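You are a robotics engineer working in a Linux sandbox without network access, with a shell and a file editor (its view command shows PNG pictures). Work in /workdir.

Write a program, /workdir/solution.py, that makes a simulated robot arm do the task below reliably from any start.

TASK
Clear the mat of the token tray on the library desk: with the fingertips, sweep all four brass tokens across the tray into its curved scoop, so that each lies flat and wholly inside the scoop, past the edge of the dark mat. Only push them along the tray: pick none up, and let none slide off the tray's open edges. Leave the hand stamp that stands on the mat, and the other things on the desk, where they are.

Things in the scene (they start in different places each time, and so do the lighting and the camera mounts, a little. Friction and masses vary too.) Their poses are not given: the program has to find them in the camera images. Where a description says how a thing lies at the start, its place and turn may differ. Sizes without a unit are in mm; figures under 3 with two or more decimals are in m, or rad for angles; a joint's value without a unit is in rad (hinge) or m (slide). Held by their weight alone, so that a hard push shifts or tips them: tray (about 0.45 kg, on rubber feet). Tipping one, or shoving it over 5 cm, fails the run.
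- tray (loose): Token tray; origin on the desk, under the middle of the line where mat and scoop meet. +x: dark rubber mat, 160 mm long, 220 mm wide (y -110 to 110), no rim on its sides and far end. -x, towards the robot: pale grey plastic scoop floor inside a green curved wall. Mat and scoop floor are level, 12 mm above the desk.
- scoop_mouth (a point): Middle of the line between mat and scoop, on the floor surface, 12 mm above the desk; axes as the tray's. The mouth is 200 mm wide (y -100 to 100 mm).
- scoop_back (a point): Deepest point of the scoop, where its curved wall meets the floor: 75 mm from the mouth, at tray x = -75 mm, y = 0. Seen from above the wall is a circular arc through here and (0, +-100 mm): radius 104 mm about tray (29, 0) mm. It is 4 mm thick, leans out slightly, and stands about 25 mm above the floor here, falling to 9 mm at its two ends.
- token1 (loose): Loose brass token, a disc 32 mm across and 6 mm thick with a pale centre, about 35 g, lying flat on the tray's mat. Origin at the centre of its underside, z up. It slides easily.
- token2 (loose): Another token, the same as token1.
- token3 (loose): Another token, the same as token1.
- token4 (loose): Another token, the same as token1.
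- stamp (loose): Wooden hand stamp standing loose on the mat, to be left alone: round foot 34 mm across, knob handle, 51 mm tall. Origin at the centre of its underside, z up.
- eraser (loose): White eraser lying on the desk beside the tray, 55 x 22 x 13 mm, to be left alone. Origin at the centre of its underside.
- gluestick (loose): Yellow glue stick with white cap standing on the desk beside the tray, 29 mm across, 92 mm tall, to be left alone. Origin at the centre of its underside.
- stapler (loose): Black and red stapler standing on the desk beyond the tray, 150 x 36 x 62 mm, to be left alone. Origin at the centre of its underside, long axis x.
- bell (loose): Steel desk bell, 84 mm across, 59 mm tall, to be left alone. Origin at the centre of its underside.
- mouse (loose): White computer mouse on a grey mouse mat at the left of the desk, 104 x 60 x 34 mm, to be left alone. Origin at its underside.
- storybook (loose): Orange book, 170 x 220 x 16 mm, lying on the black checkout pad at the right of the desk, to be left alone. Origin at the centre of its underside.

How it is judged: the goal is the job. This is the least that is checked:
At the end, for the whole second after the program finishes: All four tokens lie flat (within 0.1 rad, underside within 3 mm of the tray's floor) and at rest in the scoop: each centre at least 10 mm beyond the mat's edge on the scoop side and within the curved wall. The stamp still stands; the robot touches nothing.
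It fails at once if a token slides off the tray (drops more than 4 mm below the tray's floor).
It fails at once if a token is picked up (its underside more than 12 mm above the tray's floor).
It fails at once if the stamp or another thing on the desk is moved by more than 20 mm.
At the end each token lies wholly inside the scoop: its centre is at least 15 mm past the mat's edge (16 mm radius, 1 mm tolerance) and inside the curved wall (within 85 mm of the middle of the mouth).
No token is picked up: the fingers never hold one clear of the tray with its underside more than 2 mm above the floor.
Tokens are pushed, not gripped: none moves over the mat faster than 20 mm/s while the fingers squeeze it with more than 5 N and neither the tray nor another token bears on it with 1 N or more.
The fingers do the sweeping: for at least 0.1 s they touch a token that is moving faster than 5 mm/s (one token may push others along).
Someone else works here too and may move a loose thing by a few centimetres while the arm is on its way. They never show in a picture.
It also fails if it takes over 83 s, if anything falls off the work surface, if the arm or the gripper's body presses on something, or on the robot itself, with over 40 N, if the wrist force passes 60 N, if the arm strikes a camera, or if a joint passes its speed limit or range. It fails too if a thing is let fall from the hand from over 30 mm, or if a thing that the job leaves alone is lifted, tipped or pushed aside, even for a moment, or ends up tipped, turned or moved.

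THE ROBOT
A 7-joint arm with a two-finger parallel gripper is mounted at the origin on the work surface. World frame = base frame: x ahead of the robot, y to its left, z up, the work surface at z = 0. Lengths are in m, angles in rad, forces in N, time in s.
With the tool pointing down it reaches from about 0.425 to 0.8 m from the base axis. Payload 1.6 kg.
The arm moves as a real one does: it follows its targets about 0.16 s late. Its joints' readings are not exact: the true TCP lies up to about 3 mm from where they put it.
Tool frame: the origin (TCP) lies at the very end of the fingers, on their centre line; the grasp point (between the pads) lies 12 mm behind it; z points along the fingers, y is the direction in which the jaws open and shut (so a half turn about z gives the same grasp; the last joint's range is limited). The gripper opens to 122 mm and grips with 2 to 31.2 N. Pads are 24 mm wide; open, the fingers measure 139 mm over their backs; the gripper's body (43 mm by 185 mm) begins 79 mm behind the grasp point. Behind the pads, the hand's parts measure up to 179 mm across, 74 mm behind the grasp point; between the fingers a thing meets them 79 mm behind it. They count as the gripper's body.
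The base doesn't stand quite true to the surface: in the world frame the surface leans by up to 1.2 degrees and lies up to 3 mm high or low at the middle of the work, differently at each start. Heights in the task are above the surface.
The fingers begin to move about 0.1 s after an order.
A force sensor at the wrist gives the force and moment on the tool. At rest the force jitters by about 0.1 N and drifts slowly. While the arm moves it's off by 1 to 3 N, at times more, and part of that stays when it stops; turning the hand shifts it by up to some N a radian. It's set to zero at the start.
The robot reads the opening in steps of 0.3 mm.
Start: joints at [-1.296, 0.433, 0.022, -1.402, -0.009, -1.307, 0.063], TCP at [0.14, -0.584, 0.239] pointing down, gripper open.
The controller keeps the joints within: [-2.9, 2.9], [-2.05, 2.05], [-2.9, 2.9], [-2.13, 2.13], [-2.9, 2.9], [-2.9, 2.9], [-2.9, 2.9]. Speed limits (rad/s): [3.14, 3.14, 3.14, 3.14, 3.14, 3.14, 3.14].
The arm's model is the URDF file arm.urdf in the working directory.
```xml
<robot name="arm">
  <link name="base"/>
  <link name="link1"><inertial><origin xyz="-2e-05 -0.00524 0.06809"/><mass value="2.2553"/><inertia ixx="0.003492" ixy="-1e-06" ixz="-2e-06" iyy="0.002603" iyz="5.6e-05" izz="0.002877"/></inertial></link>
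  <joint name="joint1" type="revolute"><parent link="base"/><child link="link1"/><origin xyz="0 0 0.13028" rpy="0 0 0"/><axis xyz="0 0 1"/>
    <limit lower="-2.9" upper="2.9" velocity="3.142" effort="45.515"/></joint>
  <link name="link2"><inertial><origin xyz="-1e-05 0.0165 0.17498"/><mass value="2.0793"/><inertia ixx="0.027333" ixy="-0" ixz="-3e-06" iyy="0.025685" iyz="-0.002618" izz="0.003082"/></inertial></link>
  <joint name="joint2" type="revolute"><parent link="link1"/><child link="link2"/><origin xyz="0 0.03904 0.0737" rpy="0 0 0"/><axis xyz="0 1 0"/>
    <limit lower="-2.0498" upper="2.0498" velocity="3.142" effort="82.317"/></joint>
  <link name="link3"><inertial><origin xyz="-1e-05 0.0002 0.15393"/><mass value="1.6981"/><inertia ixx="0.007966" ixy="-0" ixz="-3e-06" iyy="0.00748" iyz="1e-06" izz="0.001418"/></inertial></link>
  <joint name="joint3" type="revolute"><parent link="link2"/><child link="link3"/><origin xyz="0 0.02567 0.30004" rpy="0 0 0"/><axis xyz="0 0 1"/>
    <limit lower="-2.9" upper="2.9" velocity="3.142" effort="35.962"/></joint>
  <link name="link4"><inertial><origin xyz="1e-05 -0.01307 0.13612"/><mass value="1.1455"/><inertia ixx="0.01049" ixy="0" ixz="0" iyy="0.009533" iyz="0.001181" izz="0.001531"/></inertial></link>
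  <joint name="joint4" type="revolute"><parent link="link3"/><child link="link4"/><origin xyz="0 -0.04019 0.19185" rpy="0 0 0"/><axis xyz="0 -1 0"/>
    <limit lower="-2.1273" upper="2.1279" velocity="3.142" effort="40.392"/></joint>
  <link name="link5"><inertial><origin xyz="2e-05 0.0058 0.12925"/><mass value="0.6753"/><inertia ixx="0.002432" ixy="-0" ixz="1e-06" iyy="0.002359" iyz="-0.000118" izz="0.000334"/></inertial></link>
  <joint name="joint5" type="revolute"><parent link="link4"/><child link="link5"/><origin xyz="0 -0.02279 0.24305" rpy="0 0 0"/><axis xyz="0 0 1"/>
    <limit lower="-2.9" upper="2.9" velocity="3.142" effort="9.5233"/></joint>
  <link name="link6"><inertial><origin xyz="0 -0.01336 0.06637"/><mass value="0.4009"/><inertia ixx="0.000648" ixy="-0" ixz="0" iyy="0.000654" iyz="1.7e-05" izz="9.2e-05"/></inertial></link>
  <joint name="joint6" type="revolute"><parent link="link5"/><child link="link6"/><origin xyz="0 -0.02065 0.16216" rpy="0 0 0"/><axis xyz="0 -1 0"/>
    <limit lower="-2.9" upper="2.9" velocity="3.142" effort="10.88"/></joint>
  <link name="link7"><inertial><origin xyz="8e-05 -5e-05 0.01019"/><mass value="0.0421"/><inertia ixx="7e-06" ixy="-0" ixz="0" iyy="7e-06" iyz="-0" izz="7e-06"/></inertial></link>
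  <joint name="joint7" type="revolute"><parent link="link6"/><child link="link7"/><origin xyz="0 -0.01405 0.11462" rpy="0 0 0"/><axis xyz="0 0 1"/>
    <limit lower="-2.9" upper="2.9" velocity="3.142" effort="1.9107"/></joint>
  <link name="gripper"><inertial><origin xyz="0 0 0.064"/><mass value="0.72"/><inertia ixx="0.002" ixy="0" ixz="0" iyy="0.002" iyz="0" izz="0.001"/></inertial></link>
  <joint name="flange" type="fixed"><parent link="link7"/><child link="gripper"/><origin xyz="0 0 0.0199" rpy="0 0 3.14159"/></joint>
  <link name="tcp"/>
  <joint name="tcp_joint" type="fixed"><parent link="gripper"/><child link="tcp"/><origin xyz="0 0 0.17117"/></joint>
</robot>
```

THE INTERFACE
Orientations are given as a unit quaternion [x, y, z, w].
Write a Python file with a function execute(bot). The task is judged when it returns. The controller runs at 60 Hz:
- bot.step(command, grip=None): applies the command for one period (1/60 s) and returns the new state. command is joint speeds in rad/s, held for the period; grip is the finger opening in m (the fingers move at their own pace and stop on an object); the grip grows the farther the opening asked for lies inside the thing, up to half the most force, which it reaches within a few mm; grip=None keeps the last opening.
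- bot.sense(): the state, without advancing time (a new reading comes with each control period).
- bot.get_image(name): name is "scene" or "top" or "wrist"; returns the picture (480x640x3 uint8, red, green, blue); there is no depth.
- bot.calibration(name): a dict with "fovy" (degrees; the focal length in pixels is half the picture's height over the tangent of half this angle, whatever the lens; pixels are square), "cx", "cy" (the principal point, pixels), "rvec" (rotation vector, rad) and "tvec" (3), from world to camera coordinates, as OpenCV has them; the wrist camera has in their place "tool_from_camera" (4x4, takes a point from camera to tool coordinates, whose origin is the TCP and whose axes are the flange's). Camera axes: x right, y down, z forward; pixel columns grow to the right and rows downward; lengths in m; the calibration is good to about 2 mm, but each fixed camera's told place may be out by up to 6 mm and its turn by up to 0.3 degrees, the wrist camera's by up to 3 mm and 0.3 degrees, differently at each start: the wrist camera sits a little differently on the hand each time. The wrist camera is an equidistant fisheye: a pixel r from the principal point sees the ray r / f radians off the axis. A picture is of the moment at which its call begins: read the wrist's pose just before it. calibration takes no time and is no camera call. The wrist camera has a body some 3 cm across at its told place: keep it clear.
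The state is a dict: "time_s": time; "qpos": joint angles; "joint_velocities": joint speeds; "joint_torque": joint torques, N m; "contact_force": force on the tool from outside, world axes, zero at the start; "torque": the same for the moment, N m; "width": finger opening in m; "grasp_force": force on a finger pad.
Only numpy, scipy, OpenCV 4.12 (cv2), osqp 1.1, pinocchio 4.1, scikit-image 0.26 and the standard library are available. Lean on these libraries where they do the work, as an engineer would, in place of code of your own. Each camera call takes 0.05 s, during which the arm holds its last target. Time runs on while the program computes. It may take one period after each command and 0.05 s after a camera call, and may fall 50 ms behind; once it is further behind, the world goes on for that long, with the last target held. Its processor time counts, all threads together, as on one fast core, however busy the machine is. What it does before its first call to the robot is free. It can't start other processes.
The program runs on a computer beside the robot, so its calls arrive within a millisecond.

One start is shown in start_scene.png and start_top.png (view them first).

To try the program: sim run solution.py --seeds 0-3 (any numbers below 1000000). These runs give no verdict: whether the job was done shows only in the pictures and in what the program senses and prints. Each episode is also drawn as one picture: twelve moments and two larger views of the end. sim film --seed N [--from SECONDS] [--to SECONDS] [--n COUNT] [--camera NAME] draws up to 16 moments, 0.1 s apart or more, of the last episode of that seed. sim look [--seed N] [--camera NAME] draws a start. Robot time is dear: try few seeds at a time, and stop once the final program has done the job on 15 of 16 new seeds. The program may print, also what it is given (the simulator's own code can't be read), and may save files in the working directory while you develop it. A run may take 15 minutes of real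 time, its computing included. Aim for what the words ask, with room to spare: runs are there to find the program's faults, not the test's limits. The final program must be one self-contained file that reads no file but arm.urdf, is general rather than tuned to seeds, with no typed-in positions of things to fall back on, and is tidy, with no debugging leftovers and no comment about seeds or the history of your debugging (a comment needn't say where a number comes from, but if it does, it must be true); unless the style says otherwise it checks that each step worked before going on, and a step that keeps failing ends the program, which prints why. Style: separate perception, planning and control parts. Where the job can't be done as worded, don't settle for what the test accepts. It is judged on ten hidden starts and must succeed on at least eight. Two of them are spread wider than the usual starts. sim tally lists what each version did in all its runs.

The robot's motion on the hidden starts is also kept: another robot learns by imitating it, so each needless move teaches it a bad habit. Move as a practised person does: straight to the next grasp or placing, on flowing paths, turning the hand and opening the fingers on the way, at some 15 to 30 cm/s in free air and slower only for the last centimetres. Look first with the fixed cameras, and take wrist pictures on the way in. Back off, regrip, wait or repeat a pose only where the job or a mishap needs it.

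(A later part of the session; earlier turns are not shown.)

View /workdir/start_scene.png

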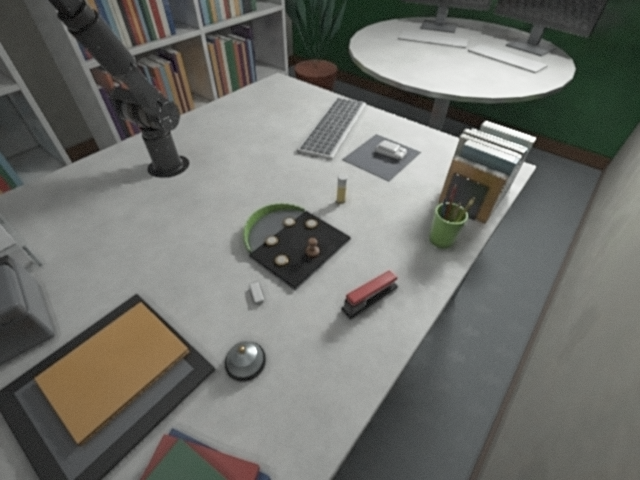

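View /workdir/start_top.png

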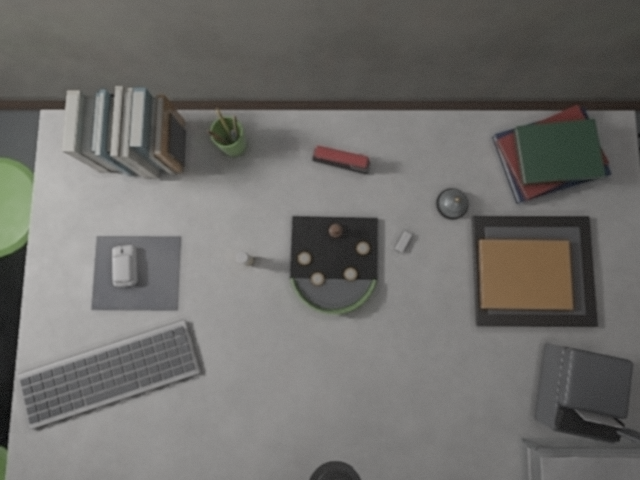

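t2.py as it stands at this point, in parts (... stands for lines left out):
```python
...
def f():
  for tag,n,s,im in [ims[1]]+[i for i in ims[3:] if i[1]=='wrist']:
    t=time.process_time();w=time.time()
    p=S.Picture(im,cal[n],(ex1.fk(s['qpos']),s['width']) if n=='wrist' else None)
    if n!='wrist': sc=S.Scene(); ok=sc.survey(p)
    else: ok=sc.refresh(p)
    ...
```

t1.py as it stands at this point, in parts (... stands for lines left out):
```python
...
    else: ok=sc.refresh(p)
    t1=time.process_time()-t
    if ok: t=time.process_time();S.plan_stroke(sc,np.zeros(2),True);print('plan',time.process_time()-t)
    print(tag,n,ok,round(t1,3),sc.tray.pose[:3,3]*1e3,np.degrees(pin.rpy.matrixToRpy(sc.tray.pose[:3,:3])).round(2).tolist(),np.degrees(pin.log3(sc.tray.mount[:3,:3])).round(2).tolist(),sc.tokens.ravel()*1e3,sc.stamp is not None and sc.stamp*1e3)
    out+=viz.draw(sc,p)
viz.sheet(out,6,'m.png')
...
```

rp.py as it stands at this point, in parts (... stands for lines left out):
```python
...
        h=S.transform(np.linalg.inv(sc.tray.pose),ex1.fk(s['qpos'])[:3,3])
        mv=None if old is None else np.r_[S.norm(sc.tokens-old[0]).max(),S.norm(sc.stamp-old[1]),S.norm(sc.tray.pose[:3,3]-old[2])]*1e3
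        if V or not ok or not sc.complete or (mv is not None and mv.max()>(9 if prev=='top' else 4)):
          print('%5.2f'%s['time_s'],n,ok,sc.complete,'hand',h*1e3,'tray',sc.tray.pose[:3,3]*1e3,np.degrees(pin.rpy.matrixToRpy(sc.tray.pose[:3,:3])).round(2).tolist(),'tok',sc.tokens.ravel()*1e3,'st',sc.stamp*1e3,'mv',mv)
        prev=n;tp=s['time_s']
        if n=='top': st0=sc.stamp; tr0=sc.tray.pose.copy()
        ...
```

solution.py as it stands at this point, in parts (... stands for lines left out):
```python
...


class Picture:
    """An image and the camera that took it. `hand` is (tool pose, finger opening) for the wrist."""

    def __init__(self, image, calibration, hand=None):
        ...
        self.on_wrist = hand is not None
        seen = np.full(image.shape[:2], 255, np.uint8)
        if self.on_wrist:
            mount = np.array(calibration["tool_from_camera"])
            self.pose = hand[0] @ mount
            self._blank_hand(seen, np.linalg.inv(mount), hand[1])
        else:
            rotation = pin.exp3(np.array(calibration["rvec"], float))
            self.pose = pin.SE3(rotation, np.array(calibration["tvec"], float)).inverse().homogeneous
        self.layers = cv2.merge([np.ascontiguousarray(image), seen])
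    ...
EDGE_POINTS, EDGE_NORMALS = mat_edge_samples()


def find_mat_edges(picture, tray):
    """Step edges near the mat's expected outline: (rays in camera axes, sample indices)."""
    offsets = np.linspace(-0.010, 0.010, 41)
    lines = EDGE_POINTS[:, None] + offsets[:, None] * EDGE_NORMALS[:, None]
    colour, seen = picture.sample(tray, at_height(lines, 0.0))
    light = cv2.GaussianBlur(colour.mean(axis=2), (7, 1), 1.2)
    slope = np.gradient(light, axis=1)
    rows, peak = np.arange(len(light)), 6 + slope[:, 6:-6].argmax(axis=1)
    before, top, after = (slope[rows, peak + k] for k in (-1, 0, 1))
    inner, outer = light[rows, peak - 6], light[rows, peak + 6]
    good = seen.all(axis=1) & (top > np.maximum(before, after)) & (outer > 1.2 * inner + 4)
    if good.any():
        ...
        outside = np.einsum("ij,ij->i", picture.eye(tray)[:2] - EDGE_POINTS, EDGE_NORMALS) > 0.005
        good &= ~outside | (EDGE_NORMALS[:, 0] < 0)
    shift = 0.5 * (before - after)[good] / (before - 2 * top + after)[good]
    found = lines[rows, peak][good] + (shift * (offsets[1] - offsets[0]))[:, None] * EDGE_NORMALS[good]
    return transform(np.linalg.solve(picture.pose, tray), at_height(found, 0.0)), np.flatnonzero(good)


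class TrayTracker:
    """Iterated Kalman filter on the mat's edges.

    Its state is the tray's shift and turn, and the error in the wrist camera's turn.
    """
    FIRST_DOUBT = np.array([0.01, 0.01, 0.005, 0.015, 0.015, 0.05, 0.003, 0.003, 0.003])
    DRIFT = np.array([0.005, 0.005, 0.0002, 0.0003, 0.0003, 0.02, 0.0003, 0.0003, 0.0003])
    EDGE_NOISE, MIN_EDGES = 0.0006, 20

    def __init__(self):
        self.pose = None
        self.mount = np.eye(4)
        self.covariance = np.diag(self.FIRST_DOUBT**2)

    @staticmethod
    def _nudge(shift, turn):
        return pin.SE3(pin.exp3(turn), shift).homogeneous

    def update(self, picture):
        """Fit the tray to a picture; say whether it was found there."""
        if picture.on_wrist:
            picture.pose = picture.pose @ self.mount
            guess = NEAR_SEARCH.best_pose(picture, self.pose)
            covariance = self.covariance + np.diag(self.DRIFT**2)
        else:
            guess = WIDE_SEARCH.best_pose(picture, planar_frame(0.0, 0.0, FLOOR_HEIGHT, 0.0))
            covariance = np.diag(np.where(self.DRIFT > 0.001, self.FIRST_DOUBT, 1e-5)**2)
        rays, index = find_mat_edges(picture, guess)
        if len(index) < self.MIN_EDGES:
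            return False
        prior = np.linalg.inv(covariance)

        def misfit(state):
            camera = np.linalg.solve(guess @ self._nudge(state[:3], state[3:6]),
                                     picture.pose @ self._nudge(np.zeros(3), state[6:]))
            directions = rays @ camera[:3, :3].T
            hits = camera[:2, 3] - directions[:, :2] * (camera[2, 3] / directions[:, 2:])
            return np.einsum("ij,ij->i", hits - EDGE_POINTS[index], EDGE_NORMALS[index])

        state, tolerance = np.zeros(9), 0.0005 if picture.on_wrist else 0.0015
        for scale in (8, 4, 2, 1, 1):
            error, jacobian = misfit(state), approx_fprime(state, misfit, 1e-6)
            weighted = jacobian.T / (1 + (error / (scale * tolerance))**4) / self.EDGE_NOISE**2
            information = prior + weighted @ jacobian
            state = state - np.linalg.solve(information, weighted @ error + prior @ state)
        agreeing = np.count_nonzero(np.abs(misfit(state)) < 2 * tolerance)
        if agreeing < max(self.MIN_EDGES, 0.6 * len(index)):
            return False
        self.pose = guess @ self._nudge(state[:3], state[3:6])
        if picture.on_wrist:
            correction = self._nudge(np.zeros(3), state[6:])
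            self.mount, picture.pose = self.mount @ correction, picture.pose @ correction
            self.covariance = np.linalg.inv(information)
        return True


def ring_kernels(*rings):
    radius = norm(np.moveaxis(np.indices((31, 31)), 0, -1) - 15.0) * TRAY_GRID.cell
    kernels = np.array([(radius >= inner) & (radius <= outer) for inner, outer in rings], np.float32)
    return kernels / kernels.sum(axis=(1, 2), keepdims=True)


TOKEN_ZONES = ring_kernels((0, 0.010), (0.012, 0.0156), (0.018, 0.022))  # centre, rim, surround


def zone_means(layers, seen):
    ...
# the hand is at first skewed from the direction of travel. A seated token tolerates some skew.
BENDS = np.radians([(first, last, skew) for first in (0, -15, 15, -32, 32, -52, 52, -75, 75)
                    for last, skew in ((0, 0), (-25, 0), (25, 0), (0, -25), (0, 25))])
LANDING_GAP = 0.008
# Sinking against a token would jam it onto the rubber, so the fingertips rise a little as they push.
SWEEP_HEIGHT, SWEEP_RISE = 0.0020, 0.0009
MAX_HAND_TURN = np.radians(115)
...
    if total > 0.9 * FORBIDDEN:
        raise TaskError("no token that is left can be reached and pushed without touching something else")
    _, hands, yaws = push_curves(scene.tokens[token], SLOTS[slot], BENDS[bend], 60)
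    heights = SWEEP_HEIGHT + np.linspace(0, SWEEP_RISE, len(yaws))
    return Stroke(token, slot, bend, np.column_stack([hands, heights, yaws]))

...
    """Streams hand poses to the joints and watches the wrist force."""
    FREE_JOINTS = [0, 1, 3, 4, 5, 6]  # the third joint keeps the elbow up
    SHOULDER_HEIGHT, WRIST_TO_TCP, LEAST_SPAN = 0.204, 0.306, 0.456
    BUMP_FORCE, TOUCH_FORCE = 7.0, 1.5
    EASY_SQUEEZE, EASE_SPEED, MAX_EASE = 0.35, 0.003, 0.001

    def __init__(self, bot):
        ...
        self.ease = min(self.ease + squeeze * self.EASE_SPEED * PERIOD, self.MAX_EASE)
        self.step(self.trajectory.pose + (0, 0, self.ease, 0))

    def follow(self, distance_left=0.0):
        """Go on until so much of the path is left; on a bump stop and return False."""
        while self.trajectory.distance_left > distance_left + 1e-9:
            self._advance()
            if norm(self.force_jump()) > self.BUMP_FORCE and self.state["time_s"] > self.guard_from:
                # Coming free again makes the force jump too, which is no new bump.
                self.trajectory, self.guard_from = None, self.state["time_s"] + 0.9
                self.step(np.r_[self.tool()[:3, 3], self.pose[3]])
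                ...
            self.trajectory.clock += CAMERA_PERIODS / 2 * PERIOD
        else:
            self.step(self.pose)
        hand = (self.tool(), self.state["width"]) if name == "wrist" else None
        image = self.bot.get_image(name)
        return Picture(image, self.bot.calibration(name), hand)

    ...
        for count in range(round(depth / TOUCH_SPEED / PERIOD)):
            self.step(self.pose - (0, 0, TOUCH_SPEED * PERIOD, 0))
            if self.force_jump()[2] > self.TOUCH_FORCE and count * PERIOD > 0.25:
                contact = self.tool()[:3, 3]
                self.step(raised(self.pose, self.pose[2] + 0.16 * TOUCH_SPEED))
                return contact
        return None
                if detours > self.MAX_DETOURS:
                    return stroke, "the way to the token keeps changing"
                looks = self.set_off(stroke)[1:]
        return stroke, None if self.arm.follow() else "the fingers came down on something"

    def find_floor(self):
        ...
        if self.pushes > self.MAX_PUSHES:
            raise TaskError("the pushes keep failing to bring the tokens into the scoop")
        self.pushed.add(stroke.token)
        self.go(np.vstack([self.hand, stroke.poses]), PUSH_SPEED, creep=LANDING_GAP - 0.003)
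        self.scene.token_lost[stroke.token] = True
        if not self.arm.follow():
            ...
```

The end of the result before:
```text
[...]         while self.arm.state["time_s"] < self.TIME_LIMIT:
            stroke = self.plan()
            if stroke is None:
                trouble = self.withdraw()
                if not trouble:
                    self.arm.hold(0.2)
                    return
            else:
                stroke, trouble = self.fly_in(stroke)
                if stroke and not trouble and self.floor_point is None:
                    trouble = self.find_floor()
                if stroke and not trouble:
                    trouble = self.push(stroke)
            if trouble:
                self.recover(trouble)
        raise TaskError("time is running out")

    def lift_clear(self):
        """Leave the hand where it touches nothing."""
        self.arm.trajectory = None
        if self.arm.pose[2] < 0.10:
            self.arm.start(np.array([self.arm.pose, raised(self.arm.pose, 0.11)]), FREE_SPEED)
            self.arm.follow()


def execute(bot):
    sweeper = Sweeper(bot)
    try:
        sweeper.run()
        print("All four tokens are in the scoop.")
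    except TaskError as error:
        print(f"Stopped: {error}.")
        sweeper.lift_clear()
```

```bash
cd /workdir; python3 rp.py 21697 -v -p | cut -c1-125; python3 - <<'E'
import pickle,numpy as np,cv2,pinocchio as pin
np.set_printoptions(precision=2,suppress=True,linewidth=200)
R=pickle.load(open('d/r21697.pkl','rb'))
for p in R['pics'][1:]: print('%.2f'%p[1]['time_s'],p[4],p[5][:3,3]*1e3,np.degrees(pin.rpy.matrixToRpy(p[5][:3,:3])))
print([(round(e[0],2),e[1]) for e in R['ev']],R['floor'])
w=[p[2][...,::-1] for p in R['pics'][1:]];cv2.imwrite('m3.png',np.vstack([np.hstack(w[i:i+3]) for i in (0,3,6)]))
E
```

View /workdir/m3.png

View /workdir/m2.png

```text
== 21697
 0.02 top True True hand [-196.8 -603.6  226. ] tray [541.5 -91.3  12. ] [-0.0, 0.0, -21.03] tok [ 34.9 -57.9 122.6 -63.1  76
 2.11 wrist True True hand [ -15.  -232.3  188.9] tray [548.7 -81.5  12.6] [-0.14, 0.47, -21.27] tok [ 35.1 -55.7 123.5 -61.4
 2.52 wrist True True hand [  33.8 -131.8  156.4] tray [547.7 -80.6  11.8] [-0.37, 0.5, -21.31] tok [ 35.  -57.1 123.2 -62.6 
 2.84 wrist True True hand [ 59.5 -72.4  97.3] tray [545.  -82.5  10.6] [-0.97, 0.56, -21.49] tok [ 35.3 -57.2 123.1 -62.6  7
 5.47 wrist True True hand [-18.6 -27.6   4.7] tray [543.3 -80.1  14.5] [-0.61, 1.05, -21.46] tok [-44.  -16.6 123.1 -62.6  7
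 5.79 wrist True True hand [ -2.4 -17.6  24.5] tray [542.4 -80.8  14.2] [-0.54, 1.14, -21.08] tok [-43.5 -13.7 123.2 -60.   7
 7.49 wrist True True hand [-20.8  30.8   6. ] tray [541.7 -82.5  14.2] [-0.5, 1.0, -21.52] tok [-43.5 -13.7 123.7 -63.9  77.
 7.83 wrist True True hand [ 9.7 40.1 25.9] tray [545.1 -81.9  14.1] [-0.55, 0.99, -22.28] tok [-43.5 -13.7 122.6 -63.8  75.6
10.07 wrist True True hand [-0.8 58.9  6.8] tray [541.3 -81.3  14.1] [-0.53, 0.99, -21.48] tok [-43.7 -15.2 123.7 -64.2 -30.5
10.51 wrist False True hand [39.3  2.8 27.4] tray [541.3 -81.3  14.1] [-0.53, 0.99, -21.48] tok [-43.7 -15.2 123.7 -64.2 -30.
14.46 wrist True True hand [ -8.8  45.  142.9] tray [540.9 -79.4  14.2] [-0.47, 0.99, -21.44] tok [-43.9 -15.8 -24.4 -56.2 -3
15.14 wrist True True hand [-31.3  49.7 107.3] tray [541.2 -80.2  13.4] [-0.4, 0.89, -21.43] tok [-44.  -15.8 -24.5 -56.  -30
stalls [(0.02, 0.19)] t0 0.02 floor 0.2 final [-44.  -15.8 -24.5 -56.  -30.6  59.4 -44.7  20.1]
plans [(0, 1, 0), (0, 1, 0), (0, 1, 0), (0, 1, 0), (3, 2, 0), (3, 2, 0), (3, 2, 0), (2, 3, 0), (2, 3, 0), (2, 3, 0), (1, 0, 0
  push 3.96-5.24 z 1.4..2.6 Fptp [1.5 1.3 1.6] grasp 0.1 lat 2.4
  push 6.36-7.26 z 1.1..3.3 Fptp [1.7 1.2 1.2] grasp 0.2 lat 3.6
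  push 8.38-9.82 z 0.6..3.0 Fptp [2.3 1.9 1.9] grasp 0.3 lat 4.7
  push 11.16-13.09 z 5.0..6.3 Fptp [5.5 2.2 4.2] grasp 5.4 lat 9.7
2.11 True [548.68 -81.53  12.57] [ -0.14   0.47 -21.27]
2.52 True [547.65 -80.62  11.76] [ -0.37   0.5  -21.31]
2.84 True [544.96 -82.45  10.63] [ -0.97   0.56 -21.49]
5.47 True [543.29 -80.12  14.51] [ -0.61   1.05 -21.46]
5.79 True [542.4  -80.81  14.21] [ -0.54   1.14 -21.08]
7.49 True [541.73 -82.54  14.22] [ -0.5    1.   -21.52]
7.83 True [545.13 -81.88  14.1 ] [ -0.55   0.99 -22.28]
10.07 True [541.33 -81.3   14.12] [ -0.53   0.99 -21.48]
10.51 False [541.33 -81.3   14.12] [ -0.53   0.99 -21.48]
14.46 True [540.94 -79.43  14.24] [ -0.47   0.99 -21.44]
15.14 True [541.2  -80.19  13.36] [ -0.4    0.89 -21.43]
[(0.02, 'plan'), (2.11, 'plan'), (2.52, 'plan'), (2.84, 'plan'), (3.26, 'find_floor'), (3.96, 'push'), (5.24, 'plan'), (5.47, 'plan'), (5.79, 'plan'), (6.36, 'push'), (7.26, 'plan'), (7.49, 'plan'), (7.83, 'plan'), (8.38, 'push'), (9.82, 'plan'), (10.07, 'plan'), (10.51, 'plan'), (11.16, 'push'), (13.09, 'plan'), (13.09, 'withdraw'), (13.31, 'recover'), (14.46, 'plan'), (14.46, 'withdraw')] [ 0.58 -0.17  0.01]
```

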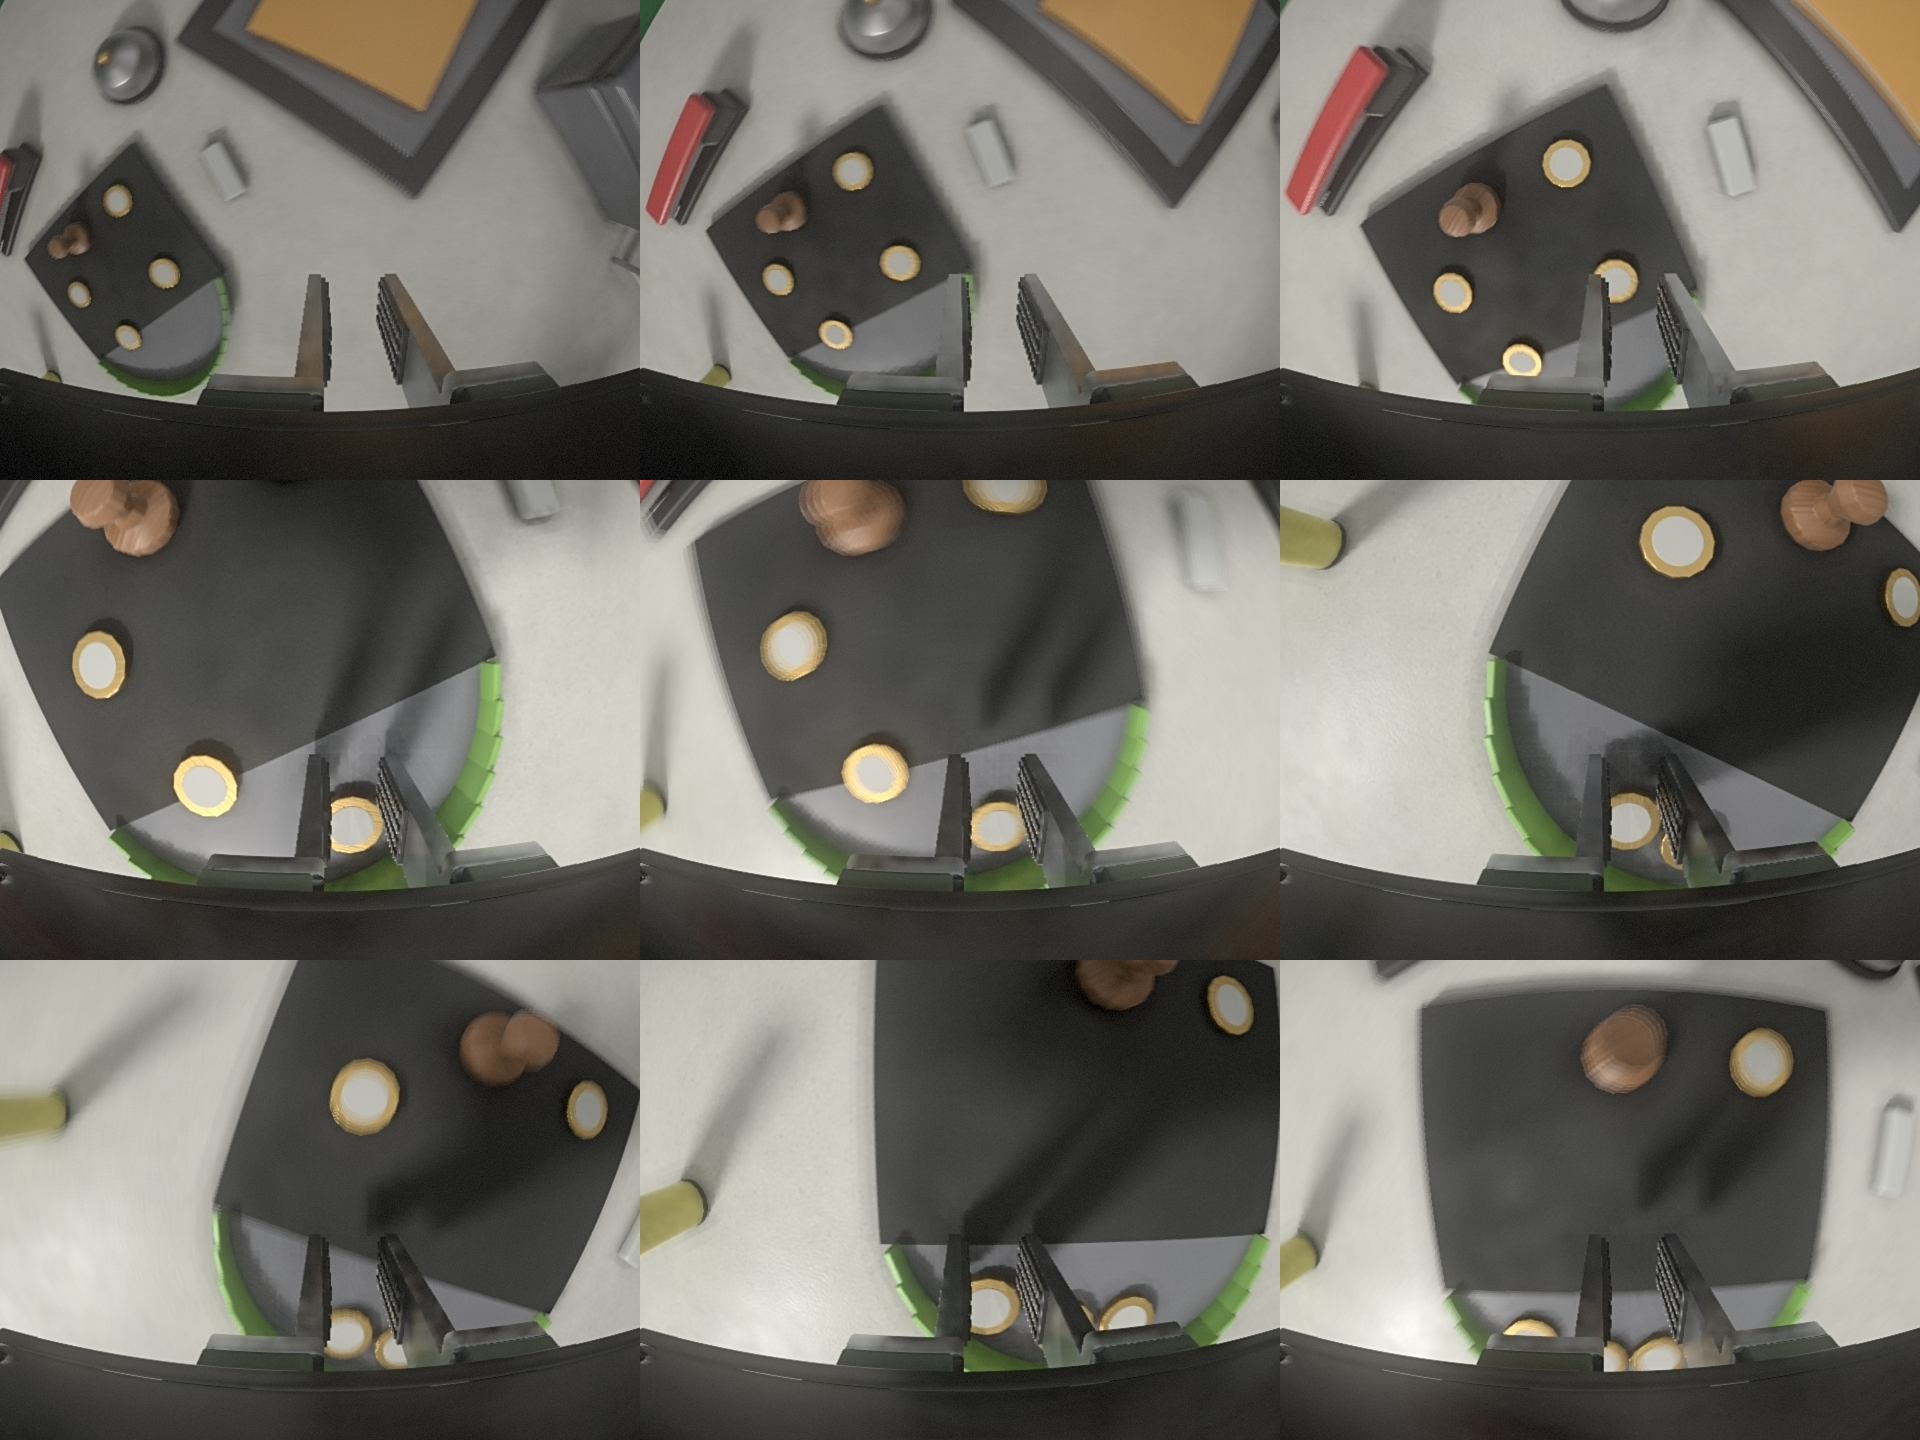

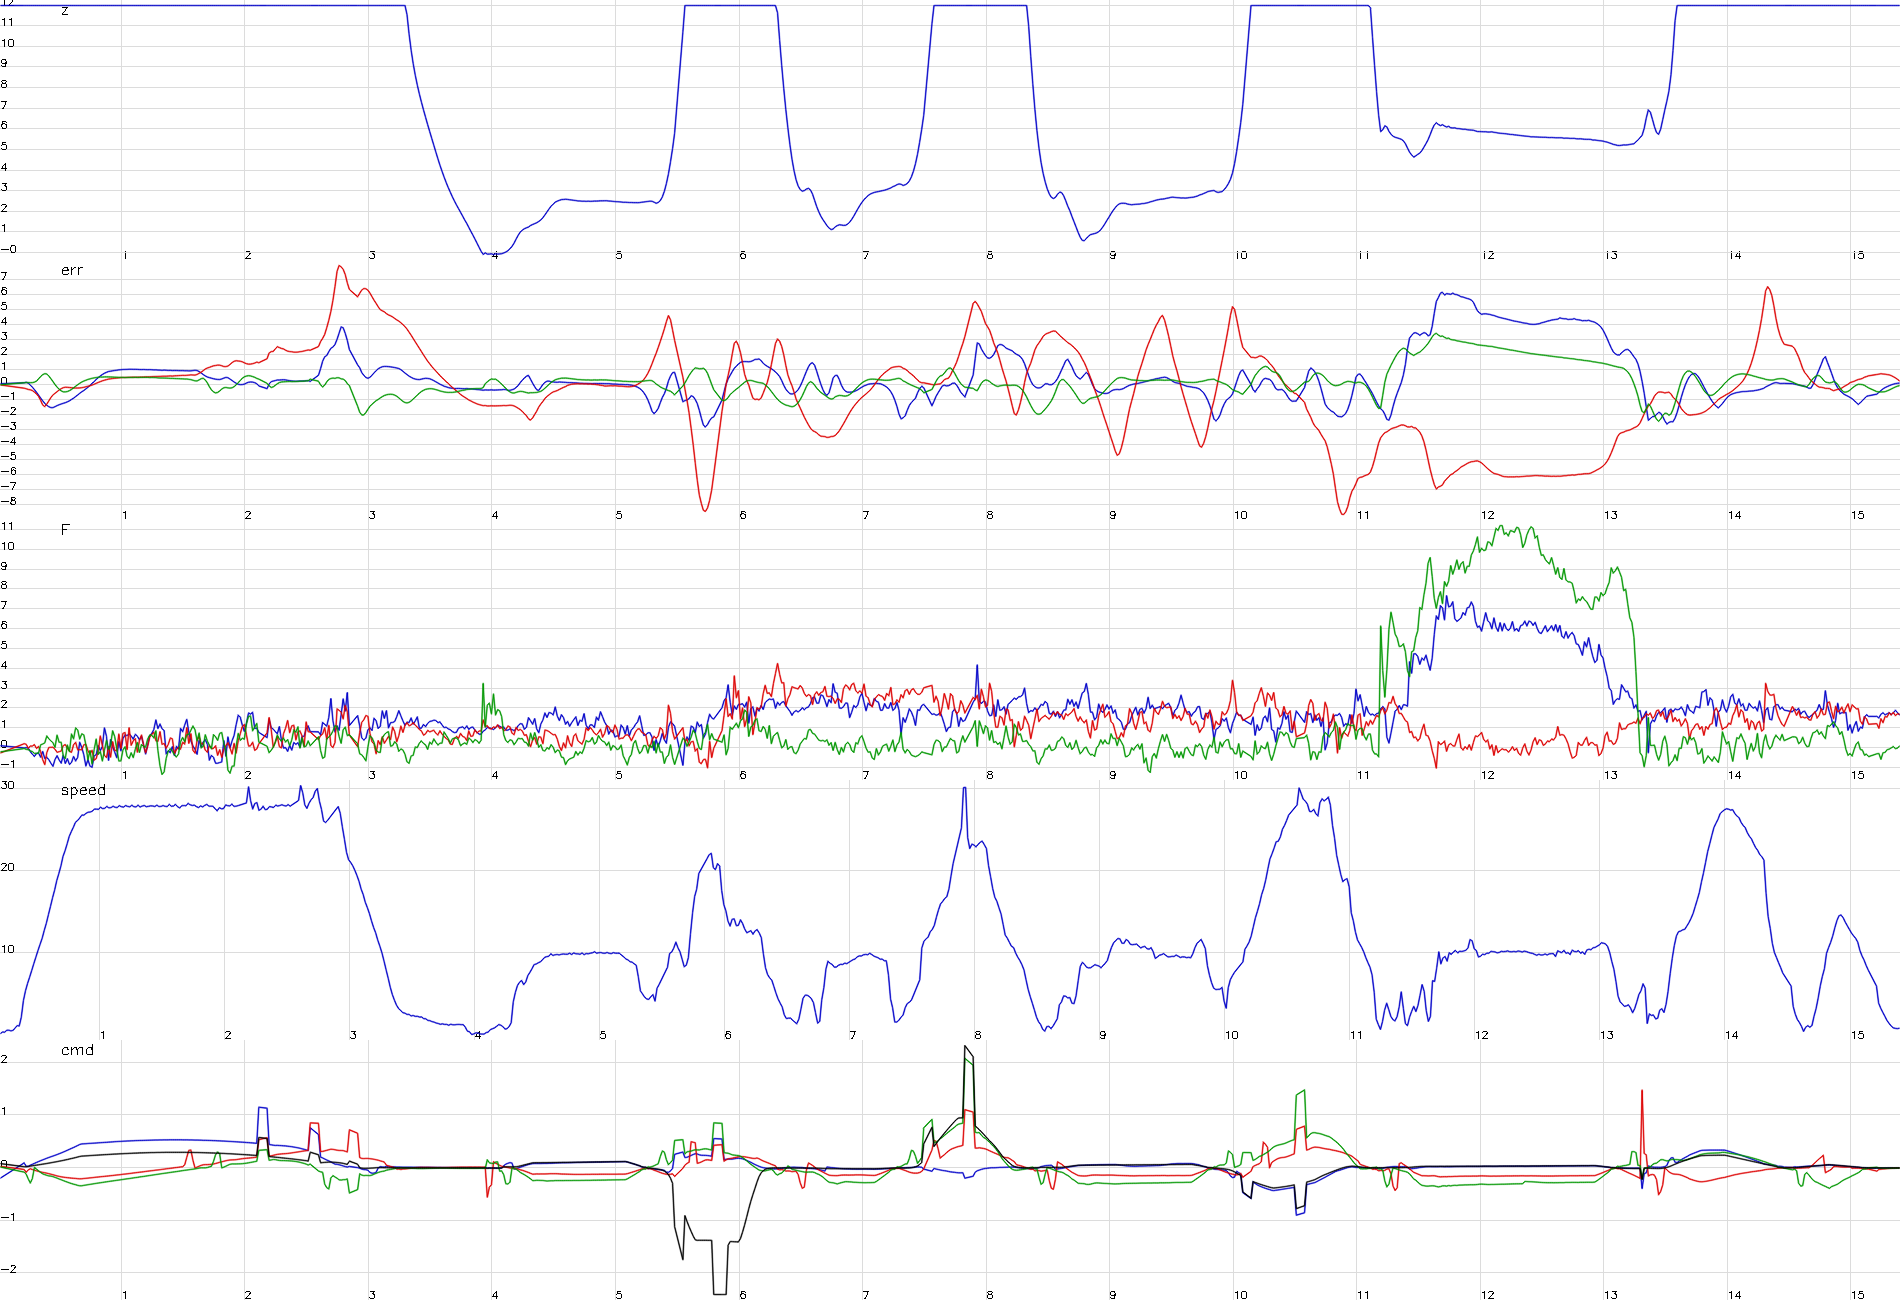

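```bash
cd /workdir; cat > e1.py <<'E'
exec(open('ed.py').read())
rep('`hand` is (tool pose, finger opening) for the wrist."""','''

    For the wrist camera `hand` is the tool's pose, its twist in its own axes and the finger opening.
    """''')
rep('took it. \n','took it.\n')
rep('''            mount = np.array(calibration["tool_from_camera"])
            self.pose = hand[0] @ mount
            self._blank_hand(seen, np.linalg.inv(mount), hand[1])
        else:
''','''            tool, twist, opening = hand
            mount = np.array(calibration["tool_from_camera"])
            self.pose, self.twist = tool @ mount, pin.SE3(mount).actInv(pin.Motion(twist)).vector
            self._blank_hand(seen, np.linalg.inv(mount), opening)
        else:
            self.twist = np.zeros(6)
''')
rep("def find_mat_edges(picture, tray):","def find_mat_edges(picture, tray, blur):")
rep('''    offsets = np.linspace(-0.010, 0.010, 41)
''','''    offsets, spacing = np.linspace(-0.012, 0.012, 49, retstep=True)
    flank = 6 + min(round(blur / spacing), 4)  # samples from an edge to the plain surface on either side
''')
rep("cv2.GaussianBlur(colour.mean(axis=2), (7, 1), 1.2)","cv2.GaussianBlur(colour.mean(axis=2), (15, 1), blur / spacing)")
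rep("6 + slope[:, 6:-6]","flank + slope[:, flank:-flank]")
rep("light[rows, peak - 6], light[rows, peak + 6]","light[rows, peak - flank], light[rows, peak + flank]")
rep("(shift * (offsets[1] - offsets[0]))[:, None]","spacing * shift[:, None]")
between("class TrayTracker","def ring_kernels",'''class TrayTracker:
    """Iterated Kalman filter on the mat's edges.

    Its state is the tray's shift (3) and turn (3), the error in the wrist camera's turn (3),
    and how long before the pose reading the middle of the wrist camera's exposure lies (1).
    """
    FIRST_DOUBT = np.array([0.01, 0.01, 0.005, 0.015, 0.015, 0.05, 0.003, 0.003, 0.003, 0.008])
    DRIFT = np.array([0.002, 0.002, 0.0002, 0.0003, 0.0003, 0.005, 0.0003, 0.0003, 0.0003, 0.001])
    ON_DESK = np.isin(np.arange(10), (0, 1, 5))  # the ways in which the tray can be moved
    MIN_EDGES = 20

    def __init__(self):
        self.pose = None
        self.camera_error = np.array([0.0, 0.0, 0.0, 0.008])  # the last four of the state
        self.covariance = np.diag(self.FIRST_DOUBT**2)

    @staticmethod
    def _nudge(shift, turn):
        return pin.SE3(pin.exp3(turn), shift).homogeneous

    def _camera(self, pose, twist, error):
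        return pose @ self._nudge(-error[3] * twist[:3], error[:3] - error[3] * twist[3:])

    def update(self, picture):
        """Fit the tray to a picture and correct the picture's pose; say whether the tray was found."""
        told = picture.pose
        if picture.on_wrist:
            picture.pose = self._camera(told, picture.twist, self.camera_error)
            guess = NEAR_SEARCH.best_pose(picture, self.pose)
            moved = self.ON_DESK & (not np.allclose(guess, self.pose, atol=1e-4))
            covariance = self.covariance + np.diag(np.where(moved, self.FIRST_DOUBT, self.DRIFT)**2)
            smear = self.camera_error[3] * (norm(picture.twist[:3]) + 0.12 * norm(picture.twist[3:]))
            error, blur = self.camera_error, np.hypot(0.0006, 0.5 * smear)
        else:
            guess = WIDE_SEARCH.best_pose(picture, planar_frame(0.0, 0.0, FLOOR_HEIGHT, 0.0))
            covariance = np.diag(np.where(self.ON_DESK, self.FIRST_DOUBT, 1e-5)**2)
            error, blur = np.zeros(4), 0.0015
        rays, index = find_mat_edges(picture, guess, blur)
        if len(index) < self.MIN_EDGES:
            return False

        def misfit(change):
            camera = np.linalg.solve(guess @ self._nudge(change[:3], change[3:6]),
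                                     self._camera(told, picture.twist, error + change[6:]))
            directions = rays @ camera[:3, :3].T
            hits = camera[:2, 3] - directions[:, :2] * (camera[2, 3] / directions[:, 2:])
            return np.einsum("ij,ij->i", hits - EDGE_POINTS[index], EDGE_NORMALS[index])

        change, prior = np.zeros(10), np.linalg.inv(covariance)
        for leniency in (8, 4, 2, 1, 1):
            residual, jacobian = misfit(change), approx_fprime(change, misfit, 1e-6)
            weighted = jacobian.T / (1 + (residual / (leniency * blur))**4) / blur**2
            information = prior + weighted @ jacobian
            change = change - np.linalg.solve(information, weighted @ residual + prior @ change)
        if np.count_nonzero(np.abs(misfit(change)) < 2 * blur) < max(self.MIN_EDGES, 0.6 * len(index)):
            return False
        self.pose = guess @ self._nudge(change[:3], change[3:6])
        if picture.on_wrist:
            self.camera_error, self.covariance = error + change[6:], np.linalg.inv(information)
            picture.pose = self._camera(told, picture.twist, self.camera_error)
        return True


''')
rep('''        hand = (self.tool(), self.state["width"]) if name == "wrist" else None
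''','''        hand = None
        if name == "wrist":
            jacobian = pin.computeFrameJacobian(self.model, self.data, np.array(self.state["qpos"]), self.tcp, pin.LOCAL)
            hand = self.tool(), jacobian @ self.state["joint_velocities"], self.state["width"]
''')
# landing room
rep("LANDING_GAP = 0.008\n","LANDING_GAP, SPARE_GAP = 0.008, 0.006  # from the landing to the token: the least, and what is added if there is room\n")
rep('''    heights = SWEEP_HEIGHT + np''','''
    # Land as far behind the token as leaves the same room to whatever else is there.
    back = unit(yaws[0])
    spare = np.linspace(0, SPARE_GAP, 7)
    landings = hands[0] + spare[:, None] * back
    outline = landings + (FORK_OUTLINE @ [back, back[::-1] * (-1, 1)])[:, None]
    rooms = [LANDING_GAP - 0.004 + spare, TRAY_GRID.sample(room, outline).min(axis=0) - 0.004,
             fork_distance(landings, back, scene.stamp) - STAMP_RADIUS - 0.006]
    rooms += [fork_distance(landings, back, other) - TOKEN_RADIUS for other in np.delete(scene.tokens, token, axis=0)]
    hands[0] = landings[np.min(rooms, axis=0).argmax()]
    heights = SWEEP_HEIGHT + np''')
rep("creep=LANDING_GAP - 0.003","creep=0.005")
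# guards
rep('''    def follow(self, distance_left=0.0):
        """Go on until so much of the path is left; on a bump stop and return False."""
        while self.trajectory.distance_left > distance_left + 1e-9:
            self._advance()
            if norm(self.force_jump()) > self.BUMP_FORCE and self.state["time_s"] > self.guard_from:
''','''    def _landing_pace(self):
        """Slow the last of a descent for as long as the joints' play leaves the hand off its path."""
        if self.trajectory.distance_left > self.LANDING_STRETCH:
            return 1.0
        stray = norm((self.tool() - self.tool(self.servo.stages[-1]))[:2, 3])
        return np.interp(stray, self.LANDING_STRAY, (1.0, 0.15))

    def follow(self, distance_left=0.0, landing=False):
        """Go on until so much of the path is left; on a bump stop and return False."""
        while self.trajectory.distance_left > distance_left + 1e-9:
            self._advance(self._landing_pace() if landing else 1.0)
            bumped = norm(self.force_jump()) > self.BUMP_FORCE or self.state["grasp_force"] > self.BUMP_SQUEEZE
            if bumped and self.state["time_s"] > self.guard_from:
''')
rep("    BUMP_FORCE, TOUCH_FORCE = 7.0, 1.5\n","    BUMP_FORCE, BUMP_SQUEEZE, TOUCH_FORCE = 7.0, 2.2, 1.5\n    LANDING_STRETCH, LANDING_STRAY = 0.016, (0.003, 0.006)\n")
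rep('''                contact = self.tool()[:3, 3]
''','''                contact, self.guard_from = self.tool()[:3, 3], self.state["time_s"] + 0.4
''')
rep('''        return stroke, None if self.arm.follow() else "the fingers came down on something"''','''        landed = self.arm.follow(landing=self.floor_point is not None)
        return stroke, None if landed else "the fingers came down on something"''')
open('solution.py','w').write(s)
E
python3 e1.py; cat >> ex1.py <<'E'
def hand(s): return fk(s['qpos']),pin.computeFrameJacobian(m,d,s['qpos'],F,pin.LOCAL)@s['joint_velocities'],s['width']
E
sed -i "s/(ex1.fk(s\['qpos'\]),s\['width'\])/ex1.hand(s)/" rp.py t1.py t2.py; sed -i "s/np.degrees(pin.log3(sc.tray.mount\[:3,:3\])).round(2).tolist()/0/" t1.py; sed -i "s/'tok',sc.tokens.ravel()\*1e3,'st'/'cam',sc.tray.camera_error*1e3,'tok',sc.tokens.ravel()*1e3,'st'/" rp.py;  python3 rp.py 21697 63578 59561 -v | cut -c1-190;  python3 rp.py $(ls d/r?????.pkl | cut -c4-8) | grep -E "==|False"; python3 t1.py | grep -c fail
```

```text
== 21697
 0.02 top True True hand [-197.2 -603.5  226. ] tray [541.5 -91.2  12. ] [-0.0, 0.0, -20.99] cam [0. 0. 0. 8.] tok [ 34.9 -57.9 122.5 -63.2  76.3  57.4   3.5  37.5] st [126.   6.] mv None
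 2.11 wrist True True hand [ -13.7 -230.1  188.1] tray [547.5 -83.4  13.4] [-0.15, 0.35, -21.38] cam [ 0.3 -0.1 -0.   7.9] tok [ 35.  -55.8 123.4 -61.5  77.1  59.    3.4  39.2] st [124.6  10
 2.52 wrist True True hand [  34.6 -130.2  155.1] tray [546.8 -81.7  13.3] [-0.26, 0.38, -21.35] cam [ 0.1 -0.  -0.4  7.1] tok [ 35.  -57.1 123.  -62.6  77.   58.3   3.2  38.2] st [124.6   9
 2.84 wrist True True hand [ 58.8 -64.   97.8] tray [545.5 -87.   12.2] [1.22, 0.11, -22.17] cam [ -0.2  -0.4  -0.4 -12.4] tok [ 35.2 -50.9 122.  -55.4  75.6  61.    3.4  41.5] st [121.6  13
 5.47 wrist True True hand [-19.7 -24.9   7.1] tray [543.6 -83.1  13.2] [1.12, 0.1, -21.88] cam [ -1.   -1.6  -0.7 -10.1] tok [-44.5 -14.5 122.  -55.4  77.3  58.7   3.6  38.7] st [126.3   9.
 5.79 wrist True True hand [ -4.9 -18.9  26.3] tray [545.7 -79.7  13.1] [1.23, 0.12, -20.47] cam [-0.6 -0.8 -0.5 -9.6] tok [-44.5 -13.8 123.5 -59.7  76.1  60.1   2.9  39.7] st [125.  12.] mv
 7.49 wrist True True hand [-22.2  29.9   6.1] tray [543.4 -82.2  13.9] [0.59, 0.11, -21.64] cam [ 1.3 -3.4 -1.1 -9.2] tok [-44.5 -13.8 123.7 -62.9  77.1  57.8 -44.4  20.5] st [125.8   6.1] 
 7.83 wrist True True hand [ 7.1 38.7 25.3] tray [548.3 -81.   13.8] [0.57, 0.17, -22.79] cam [ 1.2 -3.  -1.  -9.1] tok [-44.5 -13.8 123.5 -62.8  76.2  57.7 -44.5  19.8] st [124.2   6.1] mv 
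10.07 wrist True True hand [-3.  59.1  5.9] tray [543.3 -82.1  13.9] [0.53, 0.18, -21.72] cam [ 1.  -2.9 -1.  -9. ] tok [-43.7 -15.1 123.8 -63.6 -30.1  59.9 -44.5  19.8] st [124.2   6.1] mv 
10.51 wrist True True hand [33.1  6.6 27.9] tray [546.3 -86.5  13. ] [0.46, 0.2, -21.9] cam [ 0.8 -3.4 -1.2 -9.3] tok [-42.  -15.6 124.  -62.6 -30.1  59.9 -44.5  19.8] st [124.8   7.2] mv [1
14.46 wrist True True hand [ -9.7  45.8 142.9] tray [544.  -79.3  13.7] [0.35, 0.24, -21.35] cam [-1.1 -3.6 -1.2 -8.3] tok [-44.  -15.4 -24.6 -56.  -30.3  60.3 -44.8  20.4] st [124.7   5.8] 
15.14 wrist True True hand [-32.8  50.5 107.5] tray [544.2 -80.6  12.9] [0.43, 0.12, -21.42] cam [ 2.3 -3.4 -1.2 -1.2] tok [-44.  -15.5 -24.6 -55.8 -30.3  59.9 -44.6  20.3] st [124.4   6. ] 
stalls [(0.02, 0.19)] t0 0.02 floor 0.8 final [-44.  -15.5 -24.6 -55.8 -30.3  59.9 -44.6  20.3]
plans [(0, 1, 0), (0, 1, 0), (0, 1, 0), (0, 1, 0), (3, 2, 0), (3, 2, 0), (3, 2, 0), (2, 3, 0), (2, 3, 0), (2, 3, 0), (1, 0, 0), (1, 0, 0), (1, 0, 0)]
  push 3.96-5.24 z 1.4..3.0 Fptp [1.5 1.3 1.6] grasp 0.1 lat 2.4
  push 6.36-7.26 z -0.1..2.8 Fptp [1.7 1.2 1.2] grasp 0.2 lat 3.6
  push 8.38-9.82 z -1.8..2.0 Fptp [2.3 1.9 1.9] grasp 0.3 lat 4.7
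  push 11.16-13.09 z 3.7..6.0 Fptp [5.5 2.2 4.2] grasp 5.4 lat 9.7
== 63578
 0.02 top True True hand [-583.  -448.5  223.1] tray [576.  16.  12.] [0.0, 0.0, 16.54] cam [0. 0. 0. 8.] tok [ 76.5  62.7 128.5  23.8  46.1 -37.3  17.5  49.7] st [114. -72.] mv None
 2.62 wrist True True hand [ -69.4 -108.   181.9] tray [578.9   1.8  12.8] [0.23, -0.1, 16.02] cam [-0.1  0.2  0.   8.1] tok [ 76.5  62.6 128.4  23.8  45.7 -37.4  16.6  49.5] st [115.4 -67.6
 3.05 wrist True True hand [ 15.8 -58.  154.5] tray [577.9   2.7  11.9] [0.45, -0.24, 15.84] cam [-0.5  0.6 -0.2  8.9] tok [ 76.4  62.5 128.2  23.6  45.8 -37.6  16.8  49.4] st [114. -69.] mv
 3.37 wrist True True hand [ 66.5 -33.5  94.9] tray [578.8   5.8  11.9] [0.29, -0.38, 16.05] cam [-0.5  0.4 -0.2  7.4] tok [ 76.   62.2 128.1  23.2  45.5 -38.2  16.5  49. ] st [113.9 -70.8] 
 6.05 wrist True True hand [ -8.  -54.7   8.2] tray [579.2   4.5   9.3] [0.46, -0.64, 15.96] cam [-0.8  2.1  0.4 -2. ] tok [ 76.4  62.8 128.1  23.2 -30.  -60.   16.5  49.6] st [116.8 -70.6] 
 6.42 wrist True True hand [  7.2 -16.6  28.4] tray [579.5   5.7   9.5] [0.18, -0.73, 16.11] cam [-0.   1.2  0.1 -0.9] tok [ 76.1  62.2 128.3  23.2 -29.6 -60.4  16.3  49. ] st [115.3 -71.8] 
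 8.53 wrist True True hand [-28.7  -6.5   7.3] tray [580.1   5.7   9.6] [0.11, -0.73, 16.03] cam [ 0.3  1.2  0.1 -0.5] tok [ 76.3  62.3 128.4  23.2 -29.6 -60.4 -42.3 -27.1] st [115.3 -71.8] 
 8.97 wrist True True hand [32.6  7.3 28.7] tray [579.4   6.2   9.4] [0.02, -0.73, 16.01] cam [-0.2  1.3 -0.  -0.7] tok [ 76.3  62.1 128.3  22.9 -29.6 -60.4 -42.3 -27.1] st [115.2 -71.9] mv 
11.95 wrist True True hand [-17.3  19.1   6.9] tray [577.8   5.3   9.6] [-0.01, -0.68, 16.06] cam [-1.   1.2 -0.  -0.6] tok [ 76.4  62.1 -41.3  16.4 -29.7 -60.6 -42.9 -26.6] st [115.2 -71.9]
12.28 wrist True True hand [15.9 25.6 27. ] tray [577.7   5.8   9.5] [-0.01, -0.68, 16.07] cam [-1.   1.3 -0.  -0.5] tok [ 76.4  62.  -41.1  16.7 -29.8 -60.4 -42.9 -26.6] st [115.3 -72. ] mv
15.15 wrist True True hand [-30.9  55.9  93. ] tray [577.7   5.6   9.6] [0.0, -0.65, 16.02] cam [-1.3  0.9 -0.2 -0.2] tok [-29.2  53.2 -41.6  16.6 -29.6 -60.6 -42.8 -27.4] st [116.8 -71.9] m
stalls [(2.62, 0.12)] t0 0.02 floor 0.2 final [-29.2  53.2 -41.6  16.6 -29.6 -60.6 -42.8 -27.4]
plans [(2, 0, 0), (2, 0, 0), (2, 0, 0), (2, 0, 0), (3, 1, 10), (3, 1, 10), (3, 1, 10), (1, 2, 0), (1, 2, 0), (1, 2, 0), (0, 3, 0), (0, 3, 0), (0, 3, 0)]
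  push 4.62-5.82 z 0.9..3.8 Fptp [1.5 1.4 1.1] grasp 0.1 lat 2.1
  push 6.98-8.30 z 1.6..3.4 Fptp [1.6 1.9 1.8] grasp 0.4 lat 3.2
  push 9.60-11.72 z 1.1..3.4 Fptp [2.9 1.5 2.1] grasp 0.5 lat 7.2
  push 12.83-14.30 z 1.5..3.5 Fptp [2.2 1.6 2.5] grasp 0.6 lat 4.5
== 59561
 0.02 top True True hand [-211.4 -647.2  226. ] tray [554.9 -38.5  12. ] [0.0, 0.0, -18.88] cam [0. 0. 0. 8.] tok [ 53.4   9.4 113.    0.7 108.3  72.2  10.8 -55.7] st [117. -75.] mv None
 2.21 wrist True True hand [ -21.5 -214.7  192.6] tray [550.9 -39.8  10.2] [0.27, -0.26, -19.4] cam [-0.2  0.1  0.   8.3] tok [ 53.7   9.4 113.4   0.1 108.5  73.    9.9 -56.9] st [115.4 -73.
 2.56 wrist True True hand [  14.  -126.7  167. ] tray [550.3 -39.1  10.8] [0.35, -0.17, -19.22] cam [-0.1 -0.3 -0.1  6.4] tok [ 53.3   9.1 113.   -0.1 108.2  72.    9.8 -56.6] st [115.4 -75
 2.88 wrist True True hand [ 37.3 -65.  113.9] tray [549.7 -38.6  10.8] [0.55, -0.11, -19.16] cam [-0.2 -0.2 -0.2  4.1] tok [ 53.4   9.3 113.    0.  108.   71.7   9.7 -56. ] st [113.9 -73.6]
 5.14 wrist True True hand [ -2.5 -55.8   7.1] tray [549.  -38.8  10.5] [0.51, -0.17, -19.25] cam [-0.1  0.  -0.1  3.1] tok [ 53.4   9.3 113.1  -0.1 108.5  71.9 -27.6 -57.4] st [113.9 -73.6]
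 5.47 wrist True True hand [ 20.9 -37.5  26.7] tray [548.8 -39.1  10.2] [0.67, -0.13, -19.23] cam [-0.6  1.   0.1  3.2] tok [ 53.5   9.5 113.3   0.2 108.5  71.9 -27.7 -57.2] st [115.2 -75. ]
 7.72 wrist True True hand [-16.8 -12.    7.8] tray [548.5 -39.4  10.3] [0.66, -0.12, -19.21] cam [-0.9  0.4 -0.1  3.4] tok [-41.3 -20.8 113.   -0.2 108.5  71.9 -27.9 -57.4] st [116.6 -76.3]
 8.11 wrist True True hand [31.4 -8.  28.2] tray [548.5 -38.6  10.2] [0.68, -0.08, -19.29] cam [-1.6  0.6 -0.1  3.5] tok [-40.7 -20.6 113.2   0.1 108.3  71.8 -27.9 -57.4] st [115.2 -75.1] mv
10.91 wrist True True hand [-15.9  16.2   7.5] tray [547.8 -38.3  10.3] [0.69, -0.07, -19.18] cam [-1.6  0.5 -0.1  3.6] tok [-41.5 -20.4 -41.   17.7 108.5  71.5 -27.9 -57.2] st [115.2 -75.1]
11.29 wrist True True hand [30.7 32.1 28.3] tray [547.6 -38.   10.2] [0.73, -0.03, -19.18] cam [-2.4  1.1 -0.   3.7] tok [-41.5 -20.4 -39.8  18.3 108.4  71.7 -27.7 -56.9] st [115.1 -75.1] mv
14.54 wrist True True hand [-28.4  56.4  93.6] tray [547.5 -38.6  10.2] [0.72, -0.02, -19.18] cam [-2.5  0.7 -0.2  4. ] tok [-41.8 -20.8 -41.5  17.9 -29.3  55.6 -28.2 -57.4] st [115.3 -75.1]
stalls [(0.02, 0.16)] t0 0.02 floor 0.9 final [-41.8 -20.8 -41.5  17.9 -29.3  55.6 -28.2 -57.4]
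plans [(3, 0, 0), (3, 0, 0), (3, 0, 0), (3, 0, 0), (0, 1, 12), (0, 1, 12), (0, 1, 12), (1, 2, 0), (1, 2, 0), (1, 2, 0), (2, 3, 0), (2, 3, 0), (2, 3, 0)]
  push 4.09-4.91 z 1.4..3.3 Fptp [1.3 1.5 1.2] grasp 0.1 lat 2.3
  push 6.03-7.49 z 0.7..3.5 Fptp [2.4 2.1 2.3] grasp 0.2 lat 1.7
  push 8.71-10.68 z 0.4..3.4 Fptp [1.8 1.8 1.8] grasp 0.6 lat 2.3
  push 11.91-13.69 z 0.1..3.5 Fptp [2.1 1.9 1.5] grasp 1.0 lat 2.4
== 02026
== 05923
== 21154
== 21697
== 22480
== 28412
== 29909
== 42949
== 43332
== 51411
== 56776
== 59561
== 62844
 2.64 wrist True False hand [ 26.4 -95.9 155.8] tray [531.4 -75.8  12.2] [0.66, -0.93, -2.15] cam [-0.3  0.8 -0.2  5.6] tok [ 54.5  42.6  42.5 -36.2 131.1 -67.2 102.  -14. ] st [118.5  72. ] mv [0.7 0.  1.4]
== 63578
== 69000
== 69764
== 72470
== 87751
== 88402
== 97053
1
```

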